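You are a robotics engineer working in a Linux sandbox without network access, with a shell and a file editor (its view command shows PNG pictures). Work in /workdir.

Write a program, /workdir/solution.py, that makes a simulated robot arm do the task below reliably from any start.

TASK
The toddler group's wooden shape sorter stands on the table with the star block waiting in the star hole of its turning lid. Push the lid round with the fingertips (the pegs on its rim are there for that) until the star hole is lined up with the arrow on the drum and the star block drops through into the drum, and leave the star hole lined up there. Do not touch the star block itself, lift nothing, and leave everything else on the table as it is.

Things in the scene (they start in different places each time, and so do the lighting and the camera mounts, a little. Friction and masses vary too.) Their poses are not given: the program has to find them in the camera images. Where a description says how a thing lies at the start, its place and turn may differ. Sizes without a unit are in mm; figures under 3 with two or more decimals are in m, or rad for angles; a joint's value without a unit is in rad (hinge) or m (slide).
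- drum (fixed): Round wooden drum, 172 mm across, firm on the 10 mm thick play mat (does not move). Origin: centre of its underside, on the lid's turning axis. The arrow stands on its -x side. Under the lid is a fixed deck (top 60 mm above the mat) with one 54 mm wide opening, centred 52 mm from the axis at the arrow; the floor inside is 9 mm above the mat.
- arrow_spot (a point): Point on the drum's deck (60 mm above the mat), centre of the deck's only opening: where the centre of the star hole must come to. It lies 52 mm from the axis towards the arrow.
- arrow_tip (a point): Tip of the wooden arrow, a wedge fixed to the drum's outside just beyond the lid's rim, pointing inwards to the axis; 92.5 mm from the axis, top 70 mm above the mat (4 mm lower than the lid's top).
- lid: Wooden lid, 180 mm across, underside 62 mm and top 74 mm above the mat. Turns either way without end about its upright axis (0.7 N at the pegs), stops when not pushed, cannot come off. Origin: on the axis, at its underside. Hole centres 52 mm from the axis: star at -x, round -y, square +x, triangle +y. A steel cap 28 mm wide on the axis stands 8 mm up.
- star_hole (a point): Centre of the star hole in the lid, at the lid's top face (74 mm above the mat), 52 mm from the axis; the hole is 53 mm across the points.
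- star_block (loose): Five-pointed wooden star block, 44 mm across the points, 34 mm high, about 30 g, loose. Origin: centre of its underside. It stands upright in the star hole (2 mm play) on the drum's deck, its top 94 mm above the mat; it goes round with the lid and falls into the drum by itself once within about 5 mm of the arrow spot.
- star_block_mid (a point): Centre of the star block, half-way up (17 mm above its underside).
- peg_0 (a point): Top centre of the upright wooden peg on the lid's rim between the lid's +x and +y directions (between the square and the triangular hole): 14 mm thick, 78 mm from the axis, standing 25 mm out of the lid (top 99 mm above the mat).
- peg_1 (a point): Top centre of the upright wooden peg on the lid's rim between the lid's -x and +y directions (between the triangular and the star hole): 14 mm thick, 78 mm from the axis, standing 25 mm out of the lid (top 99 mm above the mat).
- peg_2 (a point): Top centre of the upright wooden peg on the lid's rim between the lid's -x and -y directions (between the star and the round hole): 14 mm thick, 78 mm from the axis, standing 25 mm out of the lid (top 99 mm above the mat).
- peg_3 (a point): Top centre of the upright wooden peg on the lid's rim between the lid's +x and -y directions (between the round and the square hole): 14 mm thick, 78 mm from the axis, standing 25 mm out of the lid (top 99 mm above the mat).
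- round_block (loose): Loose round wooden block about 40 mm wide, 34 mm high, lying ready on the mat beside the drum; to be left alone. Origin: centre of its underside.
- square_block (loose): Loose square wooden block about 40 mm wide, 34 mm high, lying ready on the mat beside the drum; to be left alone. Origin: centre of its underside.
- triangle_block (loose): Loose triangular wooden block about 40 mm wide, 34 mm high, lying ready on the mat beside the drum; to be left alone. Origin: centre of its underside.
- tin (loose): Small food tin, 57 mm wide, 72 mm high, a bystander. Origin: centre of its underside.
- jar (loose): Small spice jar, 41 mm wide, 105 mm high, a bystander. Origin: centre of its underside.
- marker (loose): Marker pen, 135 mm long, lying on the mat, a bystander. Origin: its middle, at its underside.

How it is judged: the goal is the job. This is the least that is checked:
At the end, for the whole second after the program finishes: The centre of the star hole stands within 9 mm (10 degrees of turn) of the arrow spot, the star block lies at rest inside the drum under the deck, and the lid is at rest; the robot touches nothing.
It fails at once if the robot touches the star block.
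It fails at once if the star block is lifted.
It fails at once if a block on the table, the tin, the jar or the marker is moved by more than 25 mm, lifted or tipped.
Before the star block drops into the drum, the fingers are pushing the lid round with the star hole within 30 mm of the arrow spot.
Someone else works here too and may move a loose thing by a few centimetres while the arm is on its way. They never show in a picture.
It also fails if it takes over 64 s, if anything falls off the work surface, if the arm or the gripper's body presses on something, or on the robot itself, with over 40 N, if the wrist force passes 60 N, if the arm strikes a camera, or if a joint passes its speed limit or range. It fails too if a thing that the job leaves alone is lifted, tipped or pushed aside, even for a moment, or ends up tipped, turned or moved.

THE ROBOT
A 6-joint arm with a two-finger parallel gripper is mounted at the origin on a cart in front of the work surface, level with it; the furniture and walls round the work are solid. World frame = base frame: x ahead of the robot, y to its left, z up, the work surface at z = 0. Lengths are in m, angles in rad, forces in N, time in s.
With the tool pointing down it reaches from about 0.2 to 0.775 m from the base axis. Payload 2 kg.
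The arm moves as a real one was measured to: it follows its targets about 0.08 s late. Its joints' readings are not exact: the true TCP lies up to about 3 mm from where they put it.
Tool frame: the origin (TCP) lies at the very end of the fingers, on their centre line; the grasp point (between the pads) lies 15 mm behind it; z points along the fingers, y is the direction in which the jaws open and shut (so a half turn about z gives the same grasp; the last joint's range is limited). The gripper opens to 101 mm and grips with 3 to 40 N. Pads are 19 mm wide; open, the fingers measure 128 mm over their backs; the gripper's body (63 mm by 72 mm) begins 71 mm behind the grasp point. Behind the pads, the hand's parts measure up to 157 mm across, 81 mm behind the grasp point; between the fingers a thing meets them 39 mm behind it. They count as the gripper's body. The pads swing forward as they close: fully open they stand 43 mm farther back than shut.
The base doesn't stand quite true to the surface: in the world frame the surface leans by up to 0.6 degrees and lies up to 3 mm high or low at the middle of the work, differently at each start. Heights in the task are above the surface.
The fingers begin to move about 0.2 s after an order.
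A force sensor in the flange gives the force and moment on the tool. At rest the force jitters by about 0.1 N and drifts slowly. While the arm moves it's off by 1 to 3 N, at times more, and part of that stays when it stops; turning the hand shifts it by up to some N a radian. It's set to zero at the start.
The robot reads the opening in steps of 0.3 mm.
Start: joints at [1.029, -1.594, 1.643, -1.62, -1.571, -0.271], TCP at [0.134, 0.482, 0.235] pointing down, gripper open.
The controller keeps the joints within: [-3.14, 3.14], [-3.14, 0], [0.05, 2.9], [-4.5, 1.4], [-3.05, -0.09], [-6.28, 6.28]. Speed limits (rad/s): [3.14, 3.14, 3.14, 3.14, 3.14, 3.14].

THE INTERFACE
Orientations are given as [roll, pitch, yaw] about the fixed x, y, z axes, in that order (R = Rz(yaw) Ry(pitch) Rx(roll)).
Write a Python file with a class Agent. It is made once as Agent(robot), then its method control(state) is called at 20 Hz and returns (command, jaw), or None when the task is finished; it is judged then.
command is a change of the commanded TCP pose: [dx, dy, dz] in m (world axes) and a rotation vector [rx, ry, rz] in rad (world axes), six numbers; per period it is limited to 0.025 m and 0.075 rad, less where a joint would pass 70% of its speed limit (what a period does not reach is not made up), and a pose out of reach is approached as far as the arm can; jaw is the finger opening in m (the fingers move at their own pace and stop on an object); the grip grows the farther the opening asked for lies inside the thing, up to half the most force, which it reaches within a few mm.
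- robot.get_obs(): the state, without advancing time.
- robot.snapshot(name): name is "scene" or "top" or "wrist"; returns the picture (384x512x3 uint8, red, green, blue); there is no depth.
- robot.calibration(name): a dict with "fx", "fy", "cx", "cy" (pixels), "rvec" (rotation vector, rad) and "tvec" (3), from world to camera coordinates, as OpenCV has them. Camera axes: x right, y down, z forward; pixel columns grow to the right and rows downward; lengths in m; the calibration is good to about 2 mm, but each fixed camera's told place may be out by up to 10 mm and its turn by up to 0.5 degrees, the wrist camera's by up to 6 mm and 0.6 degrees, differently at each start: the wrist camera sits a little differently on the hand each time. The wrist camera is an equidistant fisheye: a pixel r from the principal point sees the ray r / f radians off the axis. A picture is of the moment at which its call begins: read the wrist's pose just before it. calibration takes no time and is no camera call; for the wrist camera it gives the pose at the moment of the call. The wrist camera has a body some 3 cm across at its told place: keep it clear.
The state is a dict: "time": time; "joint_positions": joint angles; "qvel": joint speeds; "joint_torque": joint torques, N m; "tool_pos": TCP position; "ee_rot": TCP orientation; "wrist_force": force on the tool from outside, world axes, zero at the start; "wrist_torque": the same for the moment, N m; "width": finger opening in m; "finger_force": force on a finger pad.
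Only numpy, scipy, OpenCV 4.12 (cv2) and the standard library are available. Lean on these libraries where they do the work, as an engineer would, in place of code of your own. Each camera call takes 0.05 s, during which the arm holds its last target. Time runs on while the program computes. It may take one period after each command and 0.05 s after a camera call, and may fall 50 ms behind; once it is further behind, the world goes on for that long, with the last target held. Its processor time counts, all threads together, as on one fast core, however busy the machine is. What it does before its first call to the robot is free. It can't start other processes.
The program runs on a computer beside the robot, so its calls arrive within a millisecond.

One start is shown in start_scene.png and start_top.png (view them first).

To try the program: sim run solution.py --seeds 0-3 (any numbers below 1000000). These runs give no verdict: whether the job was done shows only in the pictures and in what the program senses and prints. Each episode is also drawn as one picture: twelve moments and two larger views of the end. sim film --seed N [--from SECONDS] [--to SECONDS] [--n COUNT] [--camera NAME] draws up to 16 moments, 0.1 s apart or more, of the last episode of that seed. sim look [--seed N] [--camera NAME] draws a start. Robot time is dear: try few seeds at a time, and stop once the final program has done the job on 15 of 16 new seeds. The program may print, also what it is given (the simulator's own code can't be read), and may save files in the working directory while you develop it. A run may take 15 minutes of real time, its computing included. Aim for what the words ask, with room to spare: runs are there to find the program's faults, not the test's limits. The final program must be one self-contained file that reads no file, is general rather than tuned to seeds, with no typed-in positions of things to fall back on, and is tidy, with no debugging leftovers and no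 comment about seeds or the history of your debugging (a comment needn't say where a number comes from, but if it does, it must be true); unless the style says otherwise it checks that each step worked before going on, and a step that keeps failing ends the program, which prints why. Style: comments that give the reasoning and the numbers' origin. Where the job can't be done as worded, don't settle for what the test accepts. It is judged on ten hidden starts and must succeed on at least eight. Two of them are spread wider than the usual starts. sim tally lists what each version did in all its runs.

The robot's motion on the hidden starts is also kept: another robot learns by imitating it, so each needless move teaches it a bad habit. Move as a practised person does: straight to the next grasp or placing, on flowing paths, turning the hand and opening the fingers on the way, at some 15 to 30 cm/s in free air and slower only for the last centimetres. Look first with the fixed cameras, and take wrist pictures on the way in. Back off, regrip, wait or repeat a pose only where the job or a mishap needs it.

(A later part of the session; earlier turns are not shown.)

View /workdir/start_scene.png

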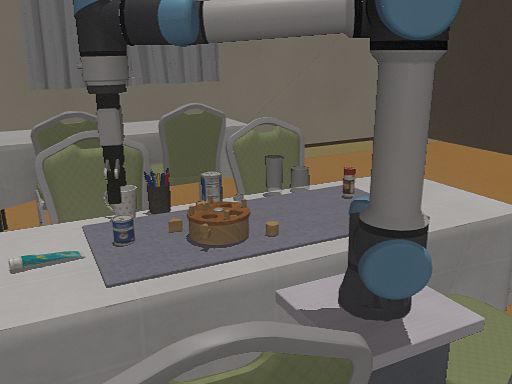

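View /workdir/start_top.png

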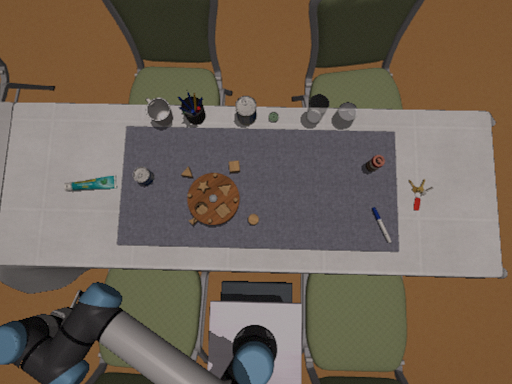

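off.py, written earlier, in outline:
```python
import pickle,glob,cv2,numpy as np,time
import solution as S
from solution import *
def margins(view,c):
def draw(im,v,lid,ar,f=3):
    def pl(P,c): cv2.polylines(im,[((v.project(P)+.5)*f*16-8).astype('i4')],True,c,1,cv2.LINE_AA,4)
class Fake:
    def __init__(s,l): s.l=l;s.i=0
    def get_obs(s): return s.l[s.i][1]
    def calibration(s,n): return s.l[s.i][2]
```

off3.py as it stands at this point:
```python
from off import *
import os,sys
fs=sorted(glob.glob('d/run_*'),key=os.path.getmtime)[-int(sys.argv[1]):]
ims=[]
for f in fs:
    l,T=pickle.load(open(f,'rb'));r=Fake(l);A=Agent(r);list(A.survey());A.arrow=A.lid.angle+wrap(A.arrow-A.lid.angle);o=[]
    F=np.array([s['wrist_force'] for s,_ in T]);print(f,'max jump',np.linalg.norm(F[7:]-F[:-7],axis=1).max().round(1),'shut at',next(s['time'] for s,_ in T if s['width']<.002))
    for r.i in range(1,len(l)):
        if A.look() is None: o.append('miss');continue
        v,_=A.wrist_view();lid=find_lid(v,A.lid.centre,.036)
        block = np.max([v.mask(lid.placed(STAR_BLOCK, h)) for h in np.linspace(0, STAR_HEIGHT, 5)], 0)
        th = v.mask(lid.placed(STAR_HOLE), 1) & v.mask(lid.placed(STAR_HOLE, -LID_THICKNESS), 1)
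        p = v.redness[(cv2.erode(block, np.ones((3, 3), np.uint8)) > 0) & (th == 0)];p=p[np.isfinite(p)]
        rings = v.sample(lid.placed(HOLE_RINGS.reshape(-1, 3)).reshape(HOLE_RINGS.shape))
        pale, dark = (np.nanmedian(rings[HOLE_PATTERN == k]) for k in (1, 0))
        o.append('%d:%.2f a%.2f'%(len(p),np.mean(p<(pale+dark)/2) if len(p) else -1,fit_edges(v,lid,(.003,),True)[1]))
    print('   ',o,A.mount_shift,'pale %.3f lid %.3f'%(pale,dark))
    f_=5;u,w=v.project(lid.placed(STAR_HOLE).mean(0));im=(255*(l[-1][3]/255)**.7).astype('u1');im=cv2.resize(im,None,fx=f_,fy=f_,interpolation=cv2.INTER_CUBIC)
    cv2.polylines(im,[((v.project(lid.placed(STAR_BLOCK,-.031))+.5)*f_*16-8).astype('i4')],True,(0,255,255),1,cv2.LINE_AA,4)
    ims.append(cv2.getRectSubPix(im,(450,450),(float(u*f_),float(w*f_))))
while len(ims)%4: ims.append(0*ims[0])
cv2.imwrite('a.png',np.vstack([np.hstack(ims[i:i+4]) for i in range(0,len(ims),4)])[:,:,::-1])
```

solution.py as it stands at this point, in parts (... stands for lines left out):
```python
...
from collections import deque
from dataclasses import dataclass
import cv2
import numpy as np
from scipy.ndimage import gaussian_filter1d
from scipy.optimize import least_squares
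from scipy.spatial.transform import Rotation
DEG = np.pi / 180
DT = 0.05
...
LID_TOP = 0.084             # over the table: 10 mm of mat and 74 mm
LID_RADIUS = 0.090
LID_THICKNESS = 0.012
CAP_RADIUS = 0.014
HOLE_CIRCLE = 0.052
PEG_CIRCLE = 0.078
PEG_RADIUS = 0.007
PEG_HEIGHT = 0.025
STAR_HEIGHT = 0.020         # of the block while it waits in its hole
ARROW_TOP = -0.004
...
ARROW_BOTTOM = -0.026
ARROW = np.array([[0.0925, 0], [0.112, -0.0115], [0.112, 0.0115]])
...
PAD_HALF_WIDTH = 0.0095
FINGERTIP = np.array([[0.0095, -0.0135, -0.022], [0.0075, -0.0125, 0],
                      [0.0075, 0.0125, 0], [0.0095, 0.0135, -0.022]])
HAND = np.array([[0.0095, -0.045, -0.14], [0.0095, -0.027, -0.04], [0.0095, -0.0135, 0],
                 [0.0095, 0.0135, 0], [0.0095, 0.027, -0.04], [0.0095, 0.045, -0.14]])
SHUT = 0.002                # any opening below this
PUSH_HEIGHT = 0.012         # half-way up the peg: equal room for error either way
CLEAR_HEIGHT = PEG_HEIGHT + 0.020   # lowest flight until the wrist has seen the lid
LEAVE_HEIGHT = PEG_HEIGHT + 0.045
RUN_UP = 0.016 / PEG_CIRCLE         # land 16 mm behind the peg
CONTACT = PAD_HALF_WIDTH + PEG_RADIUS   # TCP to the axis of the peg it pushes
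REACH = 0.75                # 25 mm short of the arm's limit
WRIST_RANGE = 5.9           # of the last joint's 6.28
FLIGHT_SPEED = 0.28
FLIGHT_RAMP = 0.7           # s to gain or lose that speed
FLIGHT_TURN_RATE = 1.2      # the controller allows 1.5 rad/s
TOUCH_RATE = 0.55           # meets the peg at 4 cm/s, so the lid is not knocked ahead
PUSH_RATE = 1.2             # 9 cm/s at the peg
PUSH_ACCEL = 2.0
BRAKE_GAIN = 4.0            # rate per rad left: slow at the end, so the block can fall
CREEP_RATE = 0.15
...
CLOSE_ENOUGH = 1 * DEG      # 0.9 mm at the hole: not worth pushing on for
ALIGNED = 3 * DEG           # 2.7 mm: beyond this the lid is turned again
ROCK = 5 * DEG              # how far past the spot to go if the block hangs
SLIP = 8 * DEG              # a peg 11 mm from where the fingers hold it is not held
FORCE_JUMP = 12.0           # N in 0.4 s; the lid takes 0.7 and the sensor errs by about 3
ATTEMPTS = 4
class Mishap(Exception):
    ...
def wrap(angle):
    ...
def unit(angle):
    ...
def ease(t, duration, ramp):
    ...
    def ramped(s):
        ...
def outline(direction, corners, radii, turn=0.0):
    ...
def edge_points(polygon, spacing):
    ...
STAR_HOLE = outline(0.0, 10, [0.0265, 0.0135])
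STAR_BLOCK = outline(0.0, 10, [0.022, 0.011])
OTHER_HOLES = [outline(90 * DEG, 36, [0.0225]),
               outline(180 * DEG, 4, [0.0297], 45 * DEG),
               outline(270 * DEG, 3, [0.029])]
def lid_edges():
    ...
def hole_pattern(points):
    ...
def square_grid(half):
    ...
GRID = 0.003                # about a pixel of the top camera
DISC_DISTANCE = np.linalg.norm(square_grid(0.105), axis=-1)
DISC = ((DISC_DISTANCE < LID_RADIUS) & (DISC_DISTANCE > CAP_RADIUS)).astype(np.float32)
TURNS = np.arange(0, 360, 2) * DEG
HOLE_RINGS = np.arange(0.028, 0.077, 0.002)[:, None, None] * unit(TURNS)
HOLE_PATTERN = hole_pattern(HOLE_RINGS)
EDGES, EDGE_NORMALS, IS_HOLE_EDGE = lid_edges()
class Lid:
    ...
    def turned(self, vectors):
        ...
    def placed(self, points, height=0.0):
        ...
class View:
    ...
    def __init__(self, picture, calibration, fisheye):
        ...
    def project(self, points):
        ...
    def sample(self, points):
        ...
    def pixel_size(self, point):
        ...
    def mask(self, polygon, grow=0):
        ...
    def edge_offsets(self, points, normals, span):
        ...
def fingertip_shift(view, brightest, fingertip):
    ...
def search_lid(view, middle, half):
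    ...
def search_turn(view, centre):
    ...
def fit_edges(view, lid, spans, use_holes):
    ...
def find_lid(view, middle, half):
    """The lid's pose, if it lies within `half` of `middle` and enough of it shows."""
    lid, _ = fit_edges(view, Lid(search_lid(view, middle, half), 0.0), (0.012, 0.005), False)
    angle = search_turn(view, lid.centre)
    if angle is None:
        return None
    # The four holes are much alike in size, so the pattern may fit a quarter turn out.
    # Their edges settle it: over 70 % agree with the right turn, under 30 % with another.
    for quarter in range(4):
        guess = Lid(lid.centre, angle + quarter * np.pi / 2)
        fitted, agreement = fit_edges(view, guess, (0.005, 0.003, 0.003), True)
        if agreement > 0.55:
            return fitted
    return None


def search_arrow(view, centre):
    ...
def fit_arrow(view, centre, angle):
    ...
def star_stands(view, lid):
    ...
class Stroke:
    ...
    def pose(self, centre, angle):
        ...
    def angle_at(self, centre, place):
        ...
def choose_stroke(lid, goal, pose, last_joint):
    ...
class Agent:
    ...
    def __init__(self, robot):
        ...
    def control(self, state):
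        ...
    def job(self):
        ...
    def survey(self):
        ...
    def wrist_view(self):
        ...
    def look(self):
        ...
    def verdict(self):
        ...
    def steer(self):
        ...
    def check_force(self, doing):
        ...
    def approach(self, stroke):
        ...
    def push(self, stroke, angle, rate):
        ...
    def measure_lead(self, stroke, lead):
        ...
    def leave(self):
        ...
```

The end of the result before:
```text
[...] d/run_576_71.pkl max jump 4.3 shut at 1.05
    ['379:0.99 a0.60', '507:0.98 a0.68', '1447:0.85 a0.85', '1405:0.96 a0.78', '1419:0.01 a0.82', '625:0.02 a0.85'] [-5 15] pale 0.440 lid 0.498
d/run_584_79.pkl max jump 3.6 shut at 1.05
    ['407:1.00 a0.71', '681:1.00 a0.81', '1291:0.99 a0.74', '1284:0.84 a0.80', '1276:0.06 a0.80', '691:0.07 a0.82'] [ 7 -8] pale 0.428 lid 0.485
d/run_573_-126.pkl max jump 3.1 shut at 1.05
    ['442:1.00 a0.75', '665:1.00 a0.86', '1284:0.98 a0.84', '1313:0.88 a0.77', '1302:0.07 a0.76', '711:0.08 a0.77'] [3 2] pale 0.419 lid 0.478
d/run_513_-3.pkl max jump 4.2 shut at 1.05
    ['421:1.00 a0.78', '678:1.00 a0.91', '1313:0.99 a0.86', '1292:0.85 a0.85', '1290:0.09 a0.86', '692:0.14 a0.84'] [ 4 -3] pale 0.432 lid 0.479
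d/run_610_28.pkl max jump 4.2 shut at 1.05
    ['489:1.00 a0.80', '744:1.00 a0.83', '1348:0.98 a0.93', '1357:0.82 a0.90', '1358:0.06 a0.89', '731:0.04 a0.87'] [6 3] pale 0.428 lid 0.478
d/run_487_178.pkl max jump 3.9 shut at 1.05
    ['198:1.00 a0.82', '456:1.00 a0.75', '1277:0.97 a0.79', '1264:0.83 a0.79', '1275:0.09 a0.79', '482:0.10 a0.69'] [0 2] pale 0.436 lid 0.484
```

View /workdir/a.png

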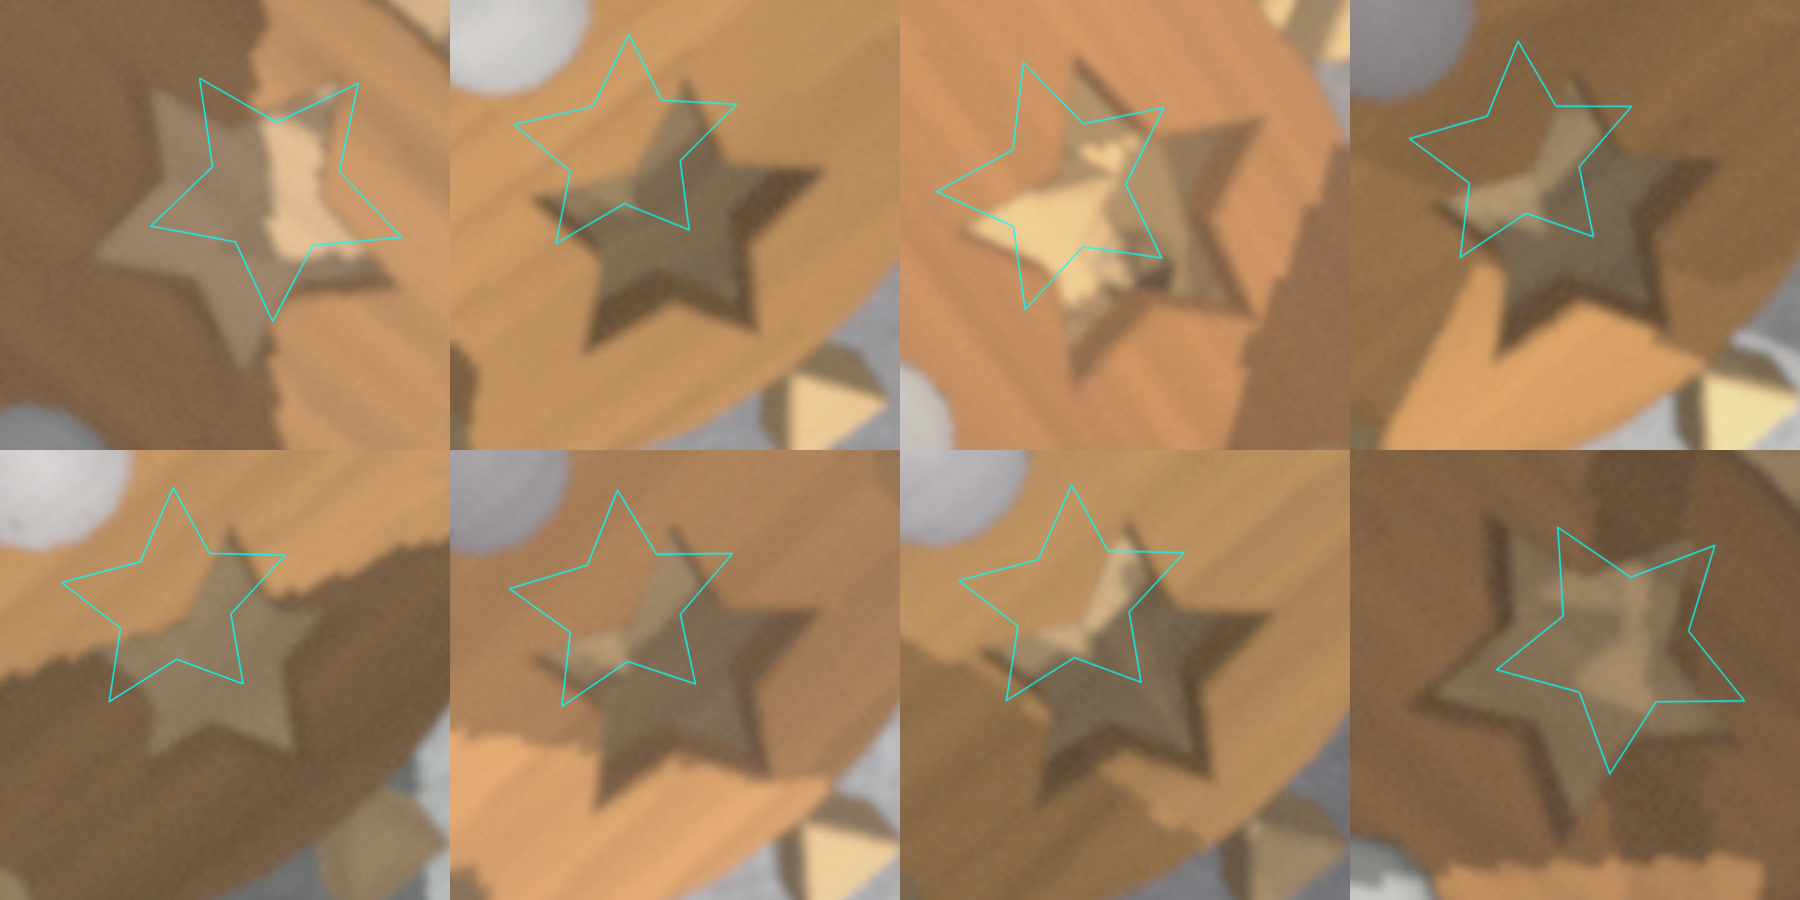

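```bash
cd /workdir; cat > hook2.py <<'E'

_B = Agent
class Agent(_B):
    def job(s):
        yield from super().job()
        spot = s.lid.placed(HOLE_CIRCLE*unit(np.zeros(1)))[0]
        for dx,dy in ((0,0),(0.035,0),(0,0.035),(0,-.035)):
            start = s.target; yaw = start[3]
            cam = 0.0995*unit(yaw) + 0.0225*unit(yaw-np.pi/2)
            goal = np.r_[(spot - cam - dx*unit(yaw) - dy*unit(yaw+np.pi/2))[:2], 0.135, yaw]
            goal[:2] -= -0.03*unit(yaw)[:2]
            for t in np.arange(1, 22)*DT: yield start + (goal-start)*ease(t, .8, .4)
            s.look()
E
cat solution.py hook.py hook2.py > dev2.py; sim run dev2.py --seeds 8-10 | grep -v '^      '
cat > off4.py <<'E'
from off import *
import os
ims=[]
for f in sorted(glob.glob('d/run_*'),key=os.path.getmtime)[-3:]:
    l,T=pickle.load(open(f,'rb'));r=Fake(l);A=Agent(r);list(A.survey());A.arrow=A.lid.angle+wrap(A.arrow-A.lid.angle)
    for r.i in range(1,len(l)):
        A.look()
        if r.i<len(l)-4: continue
        v,_=A.wrist_view();lid=find_lid(v,A.lid.centre,.036) or A.lid
        f_=4;u,w=v.project(lid.placed(STAR_HOLE).mean(0));im=(255*(l[r.i][3]/255)**.7).astype('u1');im=cv2.resize(im,None,fx=f_,fy=f_,interpolation=cv2.INTER_CUBIC)
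        cv2.polylines(im,[((v.project(lid.placed(STAR_BLOCK,-.031))+.5)*f_*16-8).astype('i4')],True,(0,255,255),1,cv2.LINE_AA,4)
        ims.append(cv2.getRectSubPix(im,(450,450),(float(u*f_),float(w*f_))))
cv2.imwrite('a.png',np.vstack([np.hstack(ims[i:i+4]) for i in range(0,len(ims),4)])[:,:,::-1])
E
python3 off4.py; sim look --seed 500 --camera top
```

View /workdir/a.png

```text
seed 8: ran (12.65 s)
  peaks (forces smoothed over 0.04 s; joint_speed as a share of its limit): {'wrist_N': 2.82, 'joint_speed': 0.39}
  printed:
    Done: the star block is in, the hole 0.1 degrees from the arrow.
seed 9: ran (12.55 s, 0.05 s of it while the program computed)
  peaks (forces smoothed over 0.04 s; joint_speed as a share of its limit): {'wrist_N': 2.89, 'joint_speed': 0.34}
  printed:
    Done: the star block is in, the hole 0.9 degrees from the arrow.
seed 10: ran (13.4 s, 0.05 s of it while the program computed)
  peaks (forces smoothed over 0.04 s; joint_speed as a share of its limit): {'wrist_N': 2.9, 'joint_speed': 0.38}
  printed:
    Done: the star block is in, the hole 0.5 degrees from the arrow.
seed 8 drawn, picture: /workdir/pics/film_22_8.png
seed 9 drawn, picture: /workdir/pics/film_22_9.png
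seed 10 drawn, picture: /workdir/pics/film_22_10.png
3 run
picture: /workdir/pics/look_1.png
```

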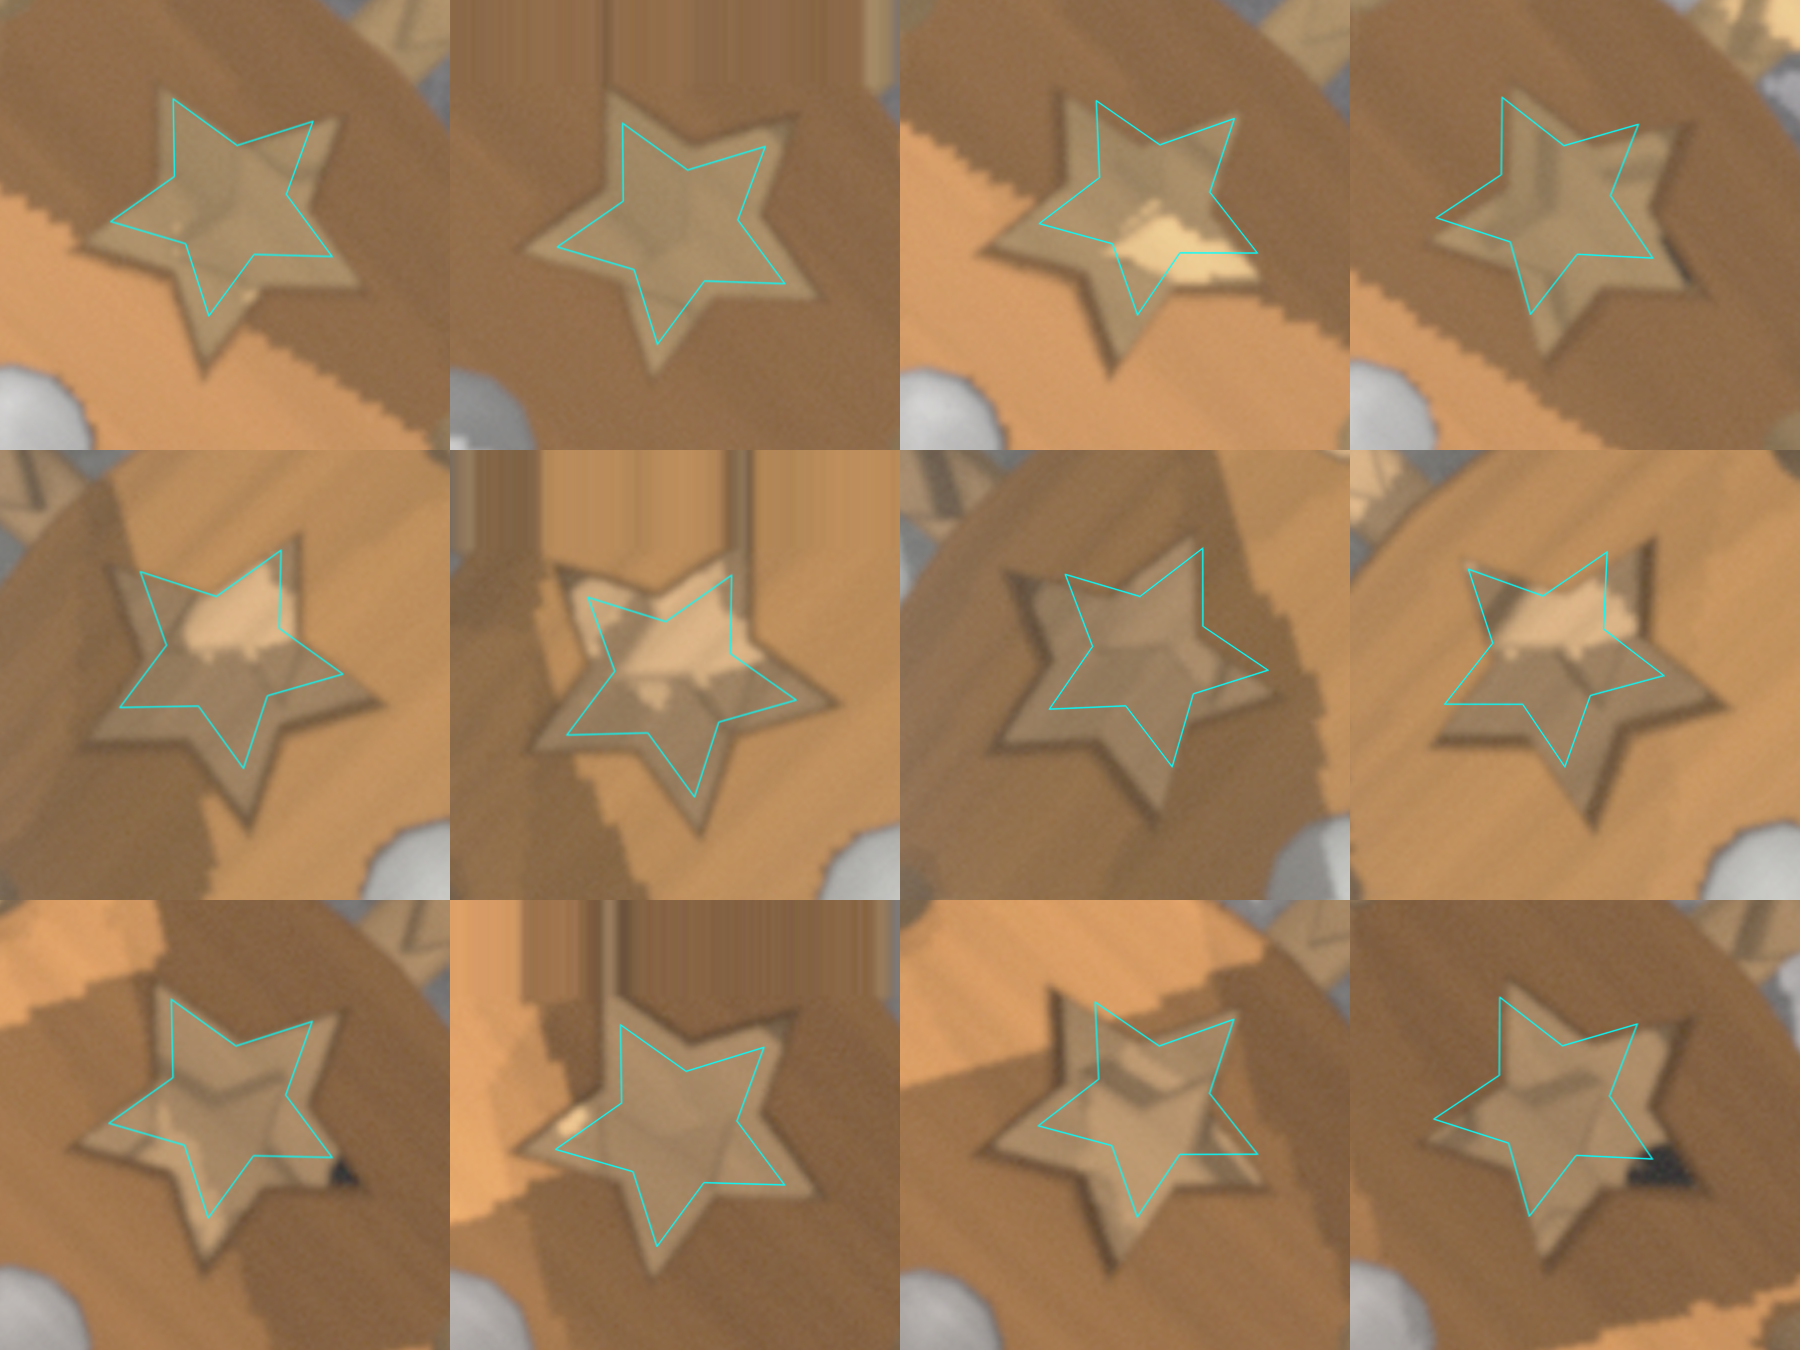

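```bash
cd /workdir; python3 - <<'E'
s=open('solution.py').read()
def rep(a,b):
    global s
    assert s.count(a)==1,(s.count(a),a)
    s=s.replace(a,b)
rep('over 70 % agree with the right turn, under 30 % with another.','some 80 % agree with the right turn, under 30 % with another.')
rep('agreement > 0.55','agreement > 0.48')
open('solution.py','w').write(s)
E
for i in $(seq 501 540); do sim look --seed $i --camera top >/dev/null; done; ls pics | grep look | wc -l
cat > off5.py <<'E'
from off import *
ks=[pickle.load(open(f,'rb'))['top'][0] for f in glob.glob('d/start_*')]
k=dict(ks[0]);k['rvec']=np.mean([q['rvec'] for q in ks],0);k['tvec']=np.mean([q['tvec'] for q in ks],0)
ims=[]
for f in sorted(glob.glob('pics/look_*'),key=lambda f:int(f[10:-4])):
    im=cv2.imread(f)[:,:,::-1].copy();assert im.shape==(384,512,3),im.shape
    v=View(im,k,False);lid=find_lid(v,np.array([REACH/2,0,LID_TOP]),.45)
    if lid is None: print(f,'NO LID');continue
    a=fit_arrow(v,lid.centre,search_arrow(v,lid.centre))
    rings = v.sample(lid.placed(HOLE_RINGS.reshape(-1, 3)).reshape(HOLE_RINGS.shape))
    st=choose_stroke(lid,lid.angle+wrap((a or 0)-lid.angle),np.array([.134,.482,.235,1.3]),-.27)
    print(f[10:-4],lid.centre[:2].round(2),'arrow',a and round(a/DEG),'turn',a and round(wrap(a-lid.angle)/DEG),'agree %.2f'%fit_edges(v,lid,(.003,),True)[1],'pale %.3f lid %.3f'%tuple(np.median(rings[HOLE_PATTERN==j]) for j in (1,0)),'mat %.3f'%np.median(v.sample(lid.centre+.11*unit(TURNS)[None])),round(st.peg/DEG*st.way))
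    u,w=v.project(lid.centre);ims.append(cv2.getRectSubPix(draw(im,v,lid,a,3),(240,240),(float(u*3),float(w*3))))
while len(ims)%7: ims.append(0*ims[0])
cv2.imwrite('a.png',np.vstack([np.hstack(ims[i:i+7]) for i in range(0,len(ims),7)])[:,:,::-1])
E
python3 off5.py
```

View /workdir/a.png

```text
41
1 [0.54 0.09] arrow 169 turn 111 agree 0.88 pale 0.430 lid 0.475 mat 0.333 -45
2 [ 0.52 -0.07] arrow 186 turn 99 agree 0.93 pale 0.437 lid 0.488 mat 0.331 -45
3 [ 0.53 -0.1 ] arrow 175 turn 73 agree 0.95 pale 0.441 lid 0.502 mat 0.342 -135
4 [ 0.57 -0.16] arrow 181 turn -148 agree 0.91 pale 0.438 lid 0.495 mat 0.330 -135
5 [ 0.45 -0.21] arrow 205 turn 72 agree 0.80 pale 0.436 lid 0.494 mat 0.334 -135
6 [0.55 0.14] arrow 236 turn -138 agree 0.94 pale 0.453 lid 0.516 mat 0.353 -135
7 [0.54 0.08] arrow 158 turn -110 agree 0.88 pale 0.453 lid 0.502 mat 0.339 135
8 [0.52 0.01] arrow 179 turn -100 agree 0.96 pale 0.436 lid 0.484 mat 0.326 135
9 [ 0.56 -0.07] arrow 140 turn -160 agree 0.93 pale 0.430 lid 0.476 mat 0.342 135
10 [0.58 0.25] arrow 26 turn 81 agree 0.93 pale 0.441 lid 0.495 mat 0.341 135
11 [0.54 0.08] arrow 172 turn 87 agree 0.97 pale 0.424 lid 0.480 mat 0.340 -45
12 [0.48 0.06] arrow 225 turn -58 agree 0.99 pale 0.437 lid 0.502 mat 0.337 135
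13 [0.53 0.18] arrow 150 turn -177 agree 0.89 pale 0.432 lid 0.486 mat 0.324 -135
14 [ 0.5  -0.18] arrow 168 turn 178 agree 0.94 pale 0.428 lid 0.483 mat 0.332 -45
15 [0.57 0.14] arrow 170 turn -95 agree 0.82 pale 0.426 lid 0.478 mat 0.323 135
16 [ 0.6 -0.1] arrow 230 turn -141 agree 0.95 pale 0.424 lid 0.488 mat 0.333 -135
17 [0.58 0.06] arrow 175 turn 127 agree 0.92 pale 0.433 lid 0.498 mat 0.337 -45
18 [ 0.58 -0.12] arrow 140 turn -108 agree 0.97 pale 0.435 lid 0.498 mat 0.336 135
19 [ 0.55 -0.01] arrow 207 turn 179 agree 0.95 pale 0.431 lid 0.499 mat 0.345 -45
20 [ 0.53 -0.19] arrow 178 turn -67 agree 0.97 pale 0.435 lid 0.485 mat 0.343 135
21 [ 0.6  -0.14] arrow 324 turn 41 agree 0.92 pale 0.416 lid 0.494 mat 0.350 135
22 [ 0.58 -0.08] arrow 131 turn -73 agree 0.96 pale 0.408 lid 0.490 mat 0.343 135
23 [ 0.53 -0.05] arrow 149 turn -93 agree 0.95 pale 0.439 lid 0.499 mat 0.335 135
24 [0.52 0.17] arrow 191 turn 104 agree 0.95 pale 0.439 lid 0.484 mat 0.342 -45
25 [ 0.54 -0.1 ] arrow 149 turn 134 agree 0.92 pale 0.424 lid 0.505 mat 0.349 -45
26 [0.59 0.01] arrow 316 turn -33 agree 0.94 pale 0.425 lid 0.495 mat 0.329 -135
27 [ 0.63 -0.02] arrow 224 turn 124 agree 0.85 pale 0.419 lid 0.474 mat 0.335 -135
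28 [ 0.54 -0.  ] arrow 182 turn 98 agree 0.82 pale 0.439 lid 0.509 mat 0.354 -45
29 [ 0.58 -0.06] arrow 142 turn -165 agree 0.96 pale 0.428 lid 0.487 mat 0.338 135
30 [0.51 0.05] arrow 153 turn 149 agree 0.95 pale 0.432 lid 0.494 mat 0.330 -45
31 [ 0.53 -0.18] arrow 185 turn -119 agree 0.92 pale 0.440 lid 0.486 mat 0.330 135
32 [0.51 0.19] arrow 212 turn 94 agree 0.96 pale 0.427 lid 0.491 mat 0.328 -135
33 [ 0.58 -0.2 ] arrow 225 turn -175 agree 0.92 pale 0.428 lid 0.478 mat 0.327 -135
34 [ 0.53 -0.05] arrow 159 turn -139 agree 0.97 pale 0.431 lid 0.475 mat 0.337 135
35 [0.54 0.03] arrow 226 turn -112 agree 0.97 pale 0.430 lid 0.484 mat 0.329 -135
36 [ 0.51 -0.03] arrow 204 turn -64 agree 0.99 pale 0.444 lid 0.487 mat 0.337 135
37 [ 0.59 -0.17] arrow 218 turn -159 agree 0.88 pale 0.434 lid 0.500 mat 0.327 -135
38 [0.54 0.11] arrow 184 turn -174 agree 0.97 pale 0.434 lid 0.490 mat 0.336 -135
39 [0.48 0.2 ] arrow 124 turn 133 agree 0.98 pale 0.445 lid 0.500 mat 0.357 -45
40 [ 0.55 -0.03] arrow 153 turn -86 agree 0.90 pale 0.433 lid 0.505 mat 0.338 135
41 [ 0.58 -0.07] arrow 234 turn 106 agree 0.97 pale 0.441 lid 0.498 mat 0.334 -135
```

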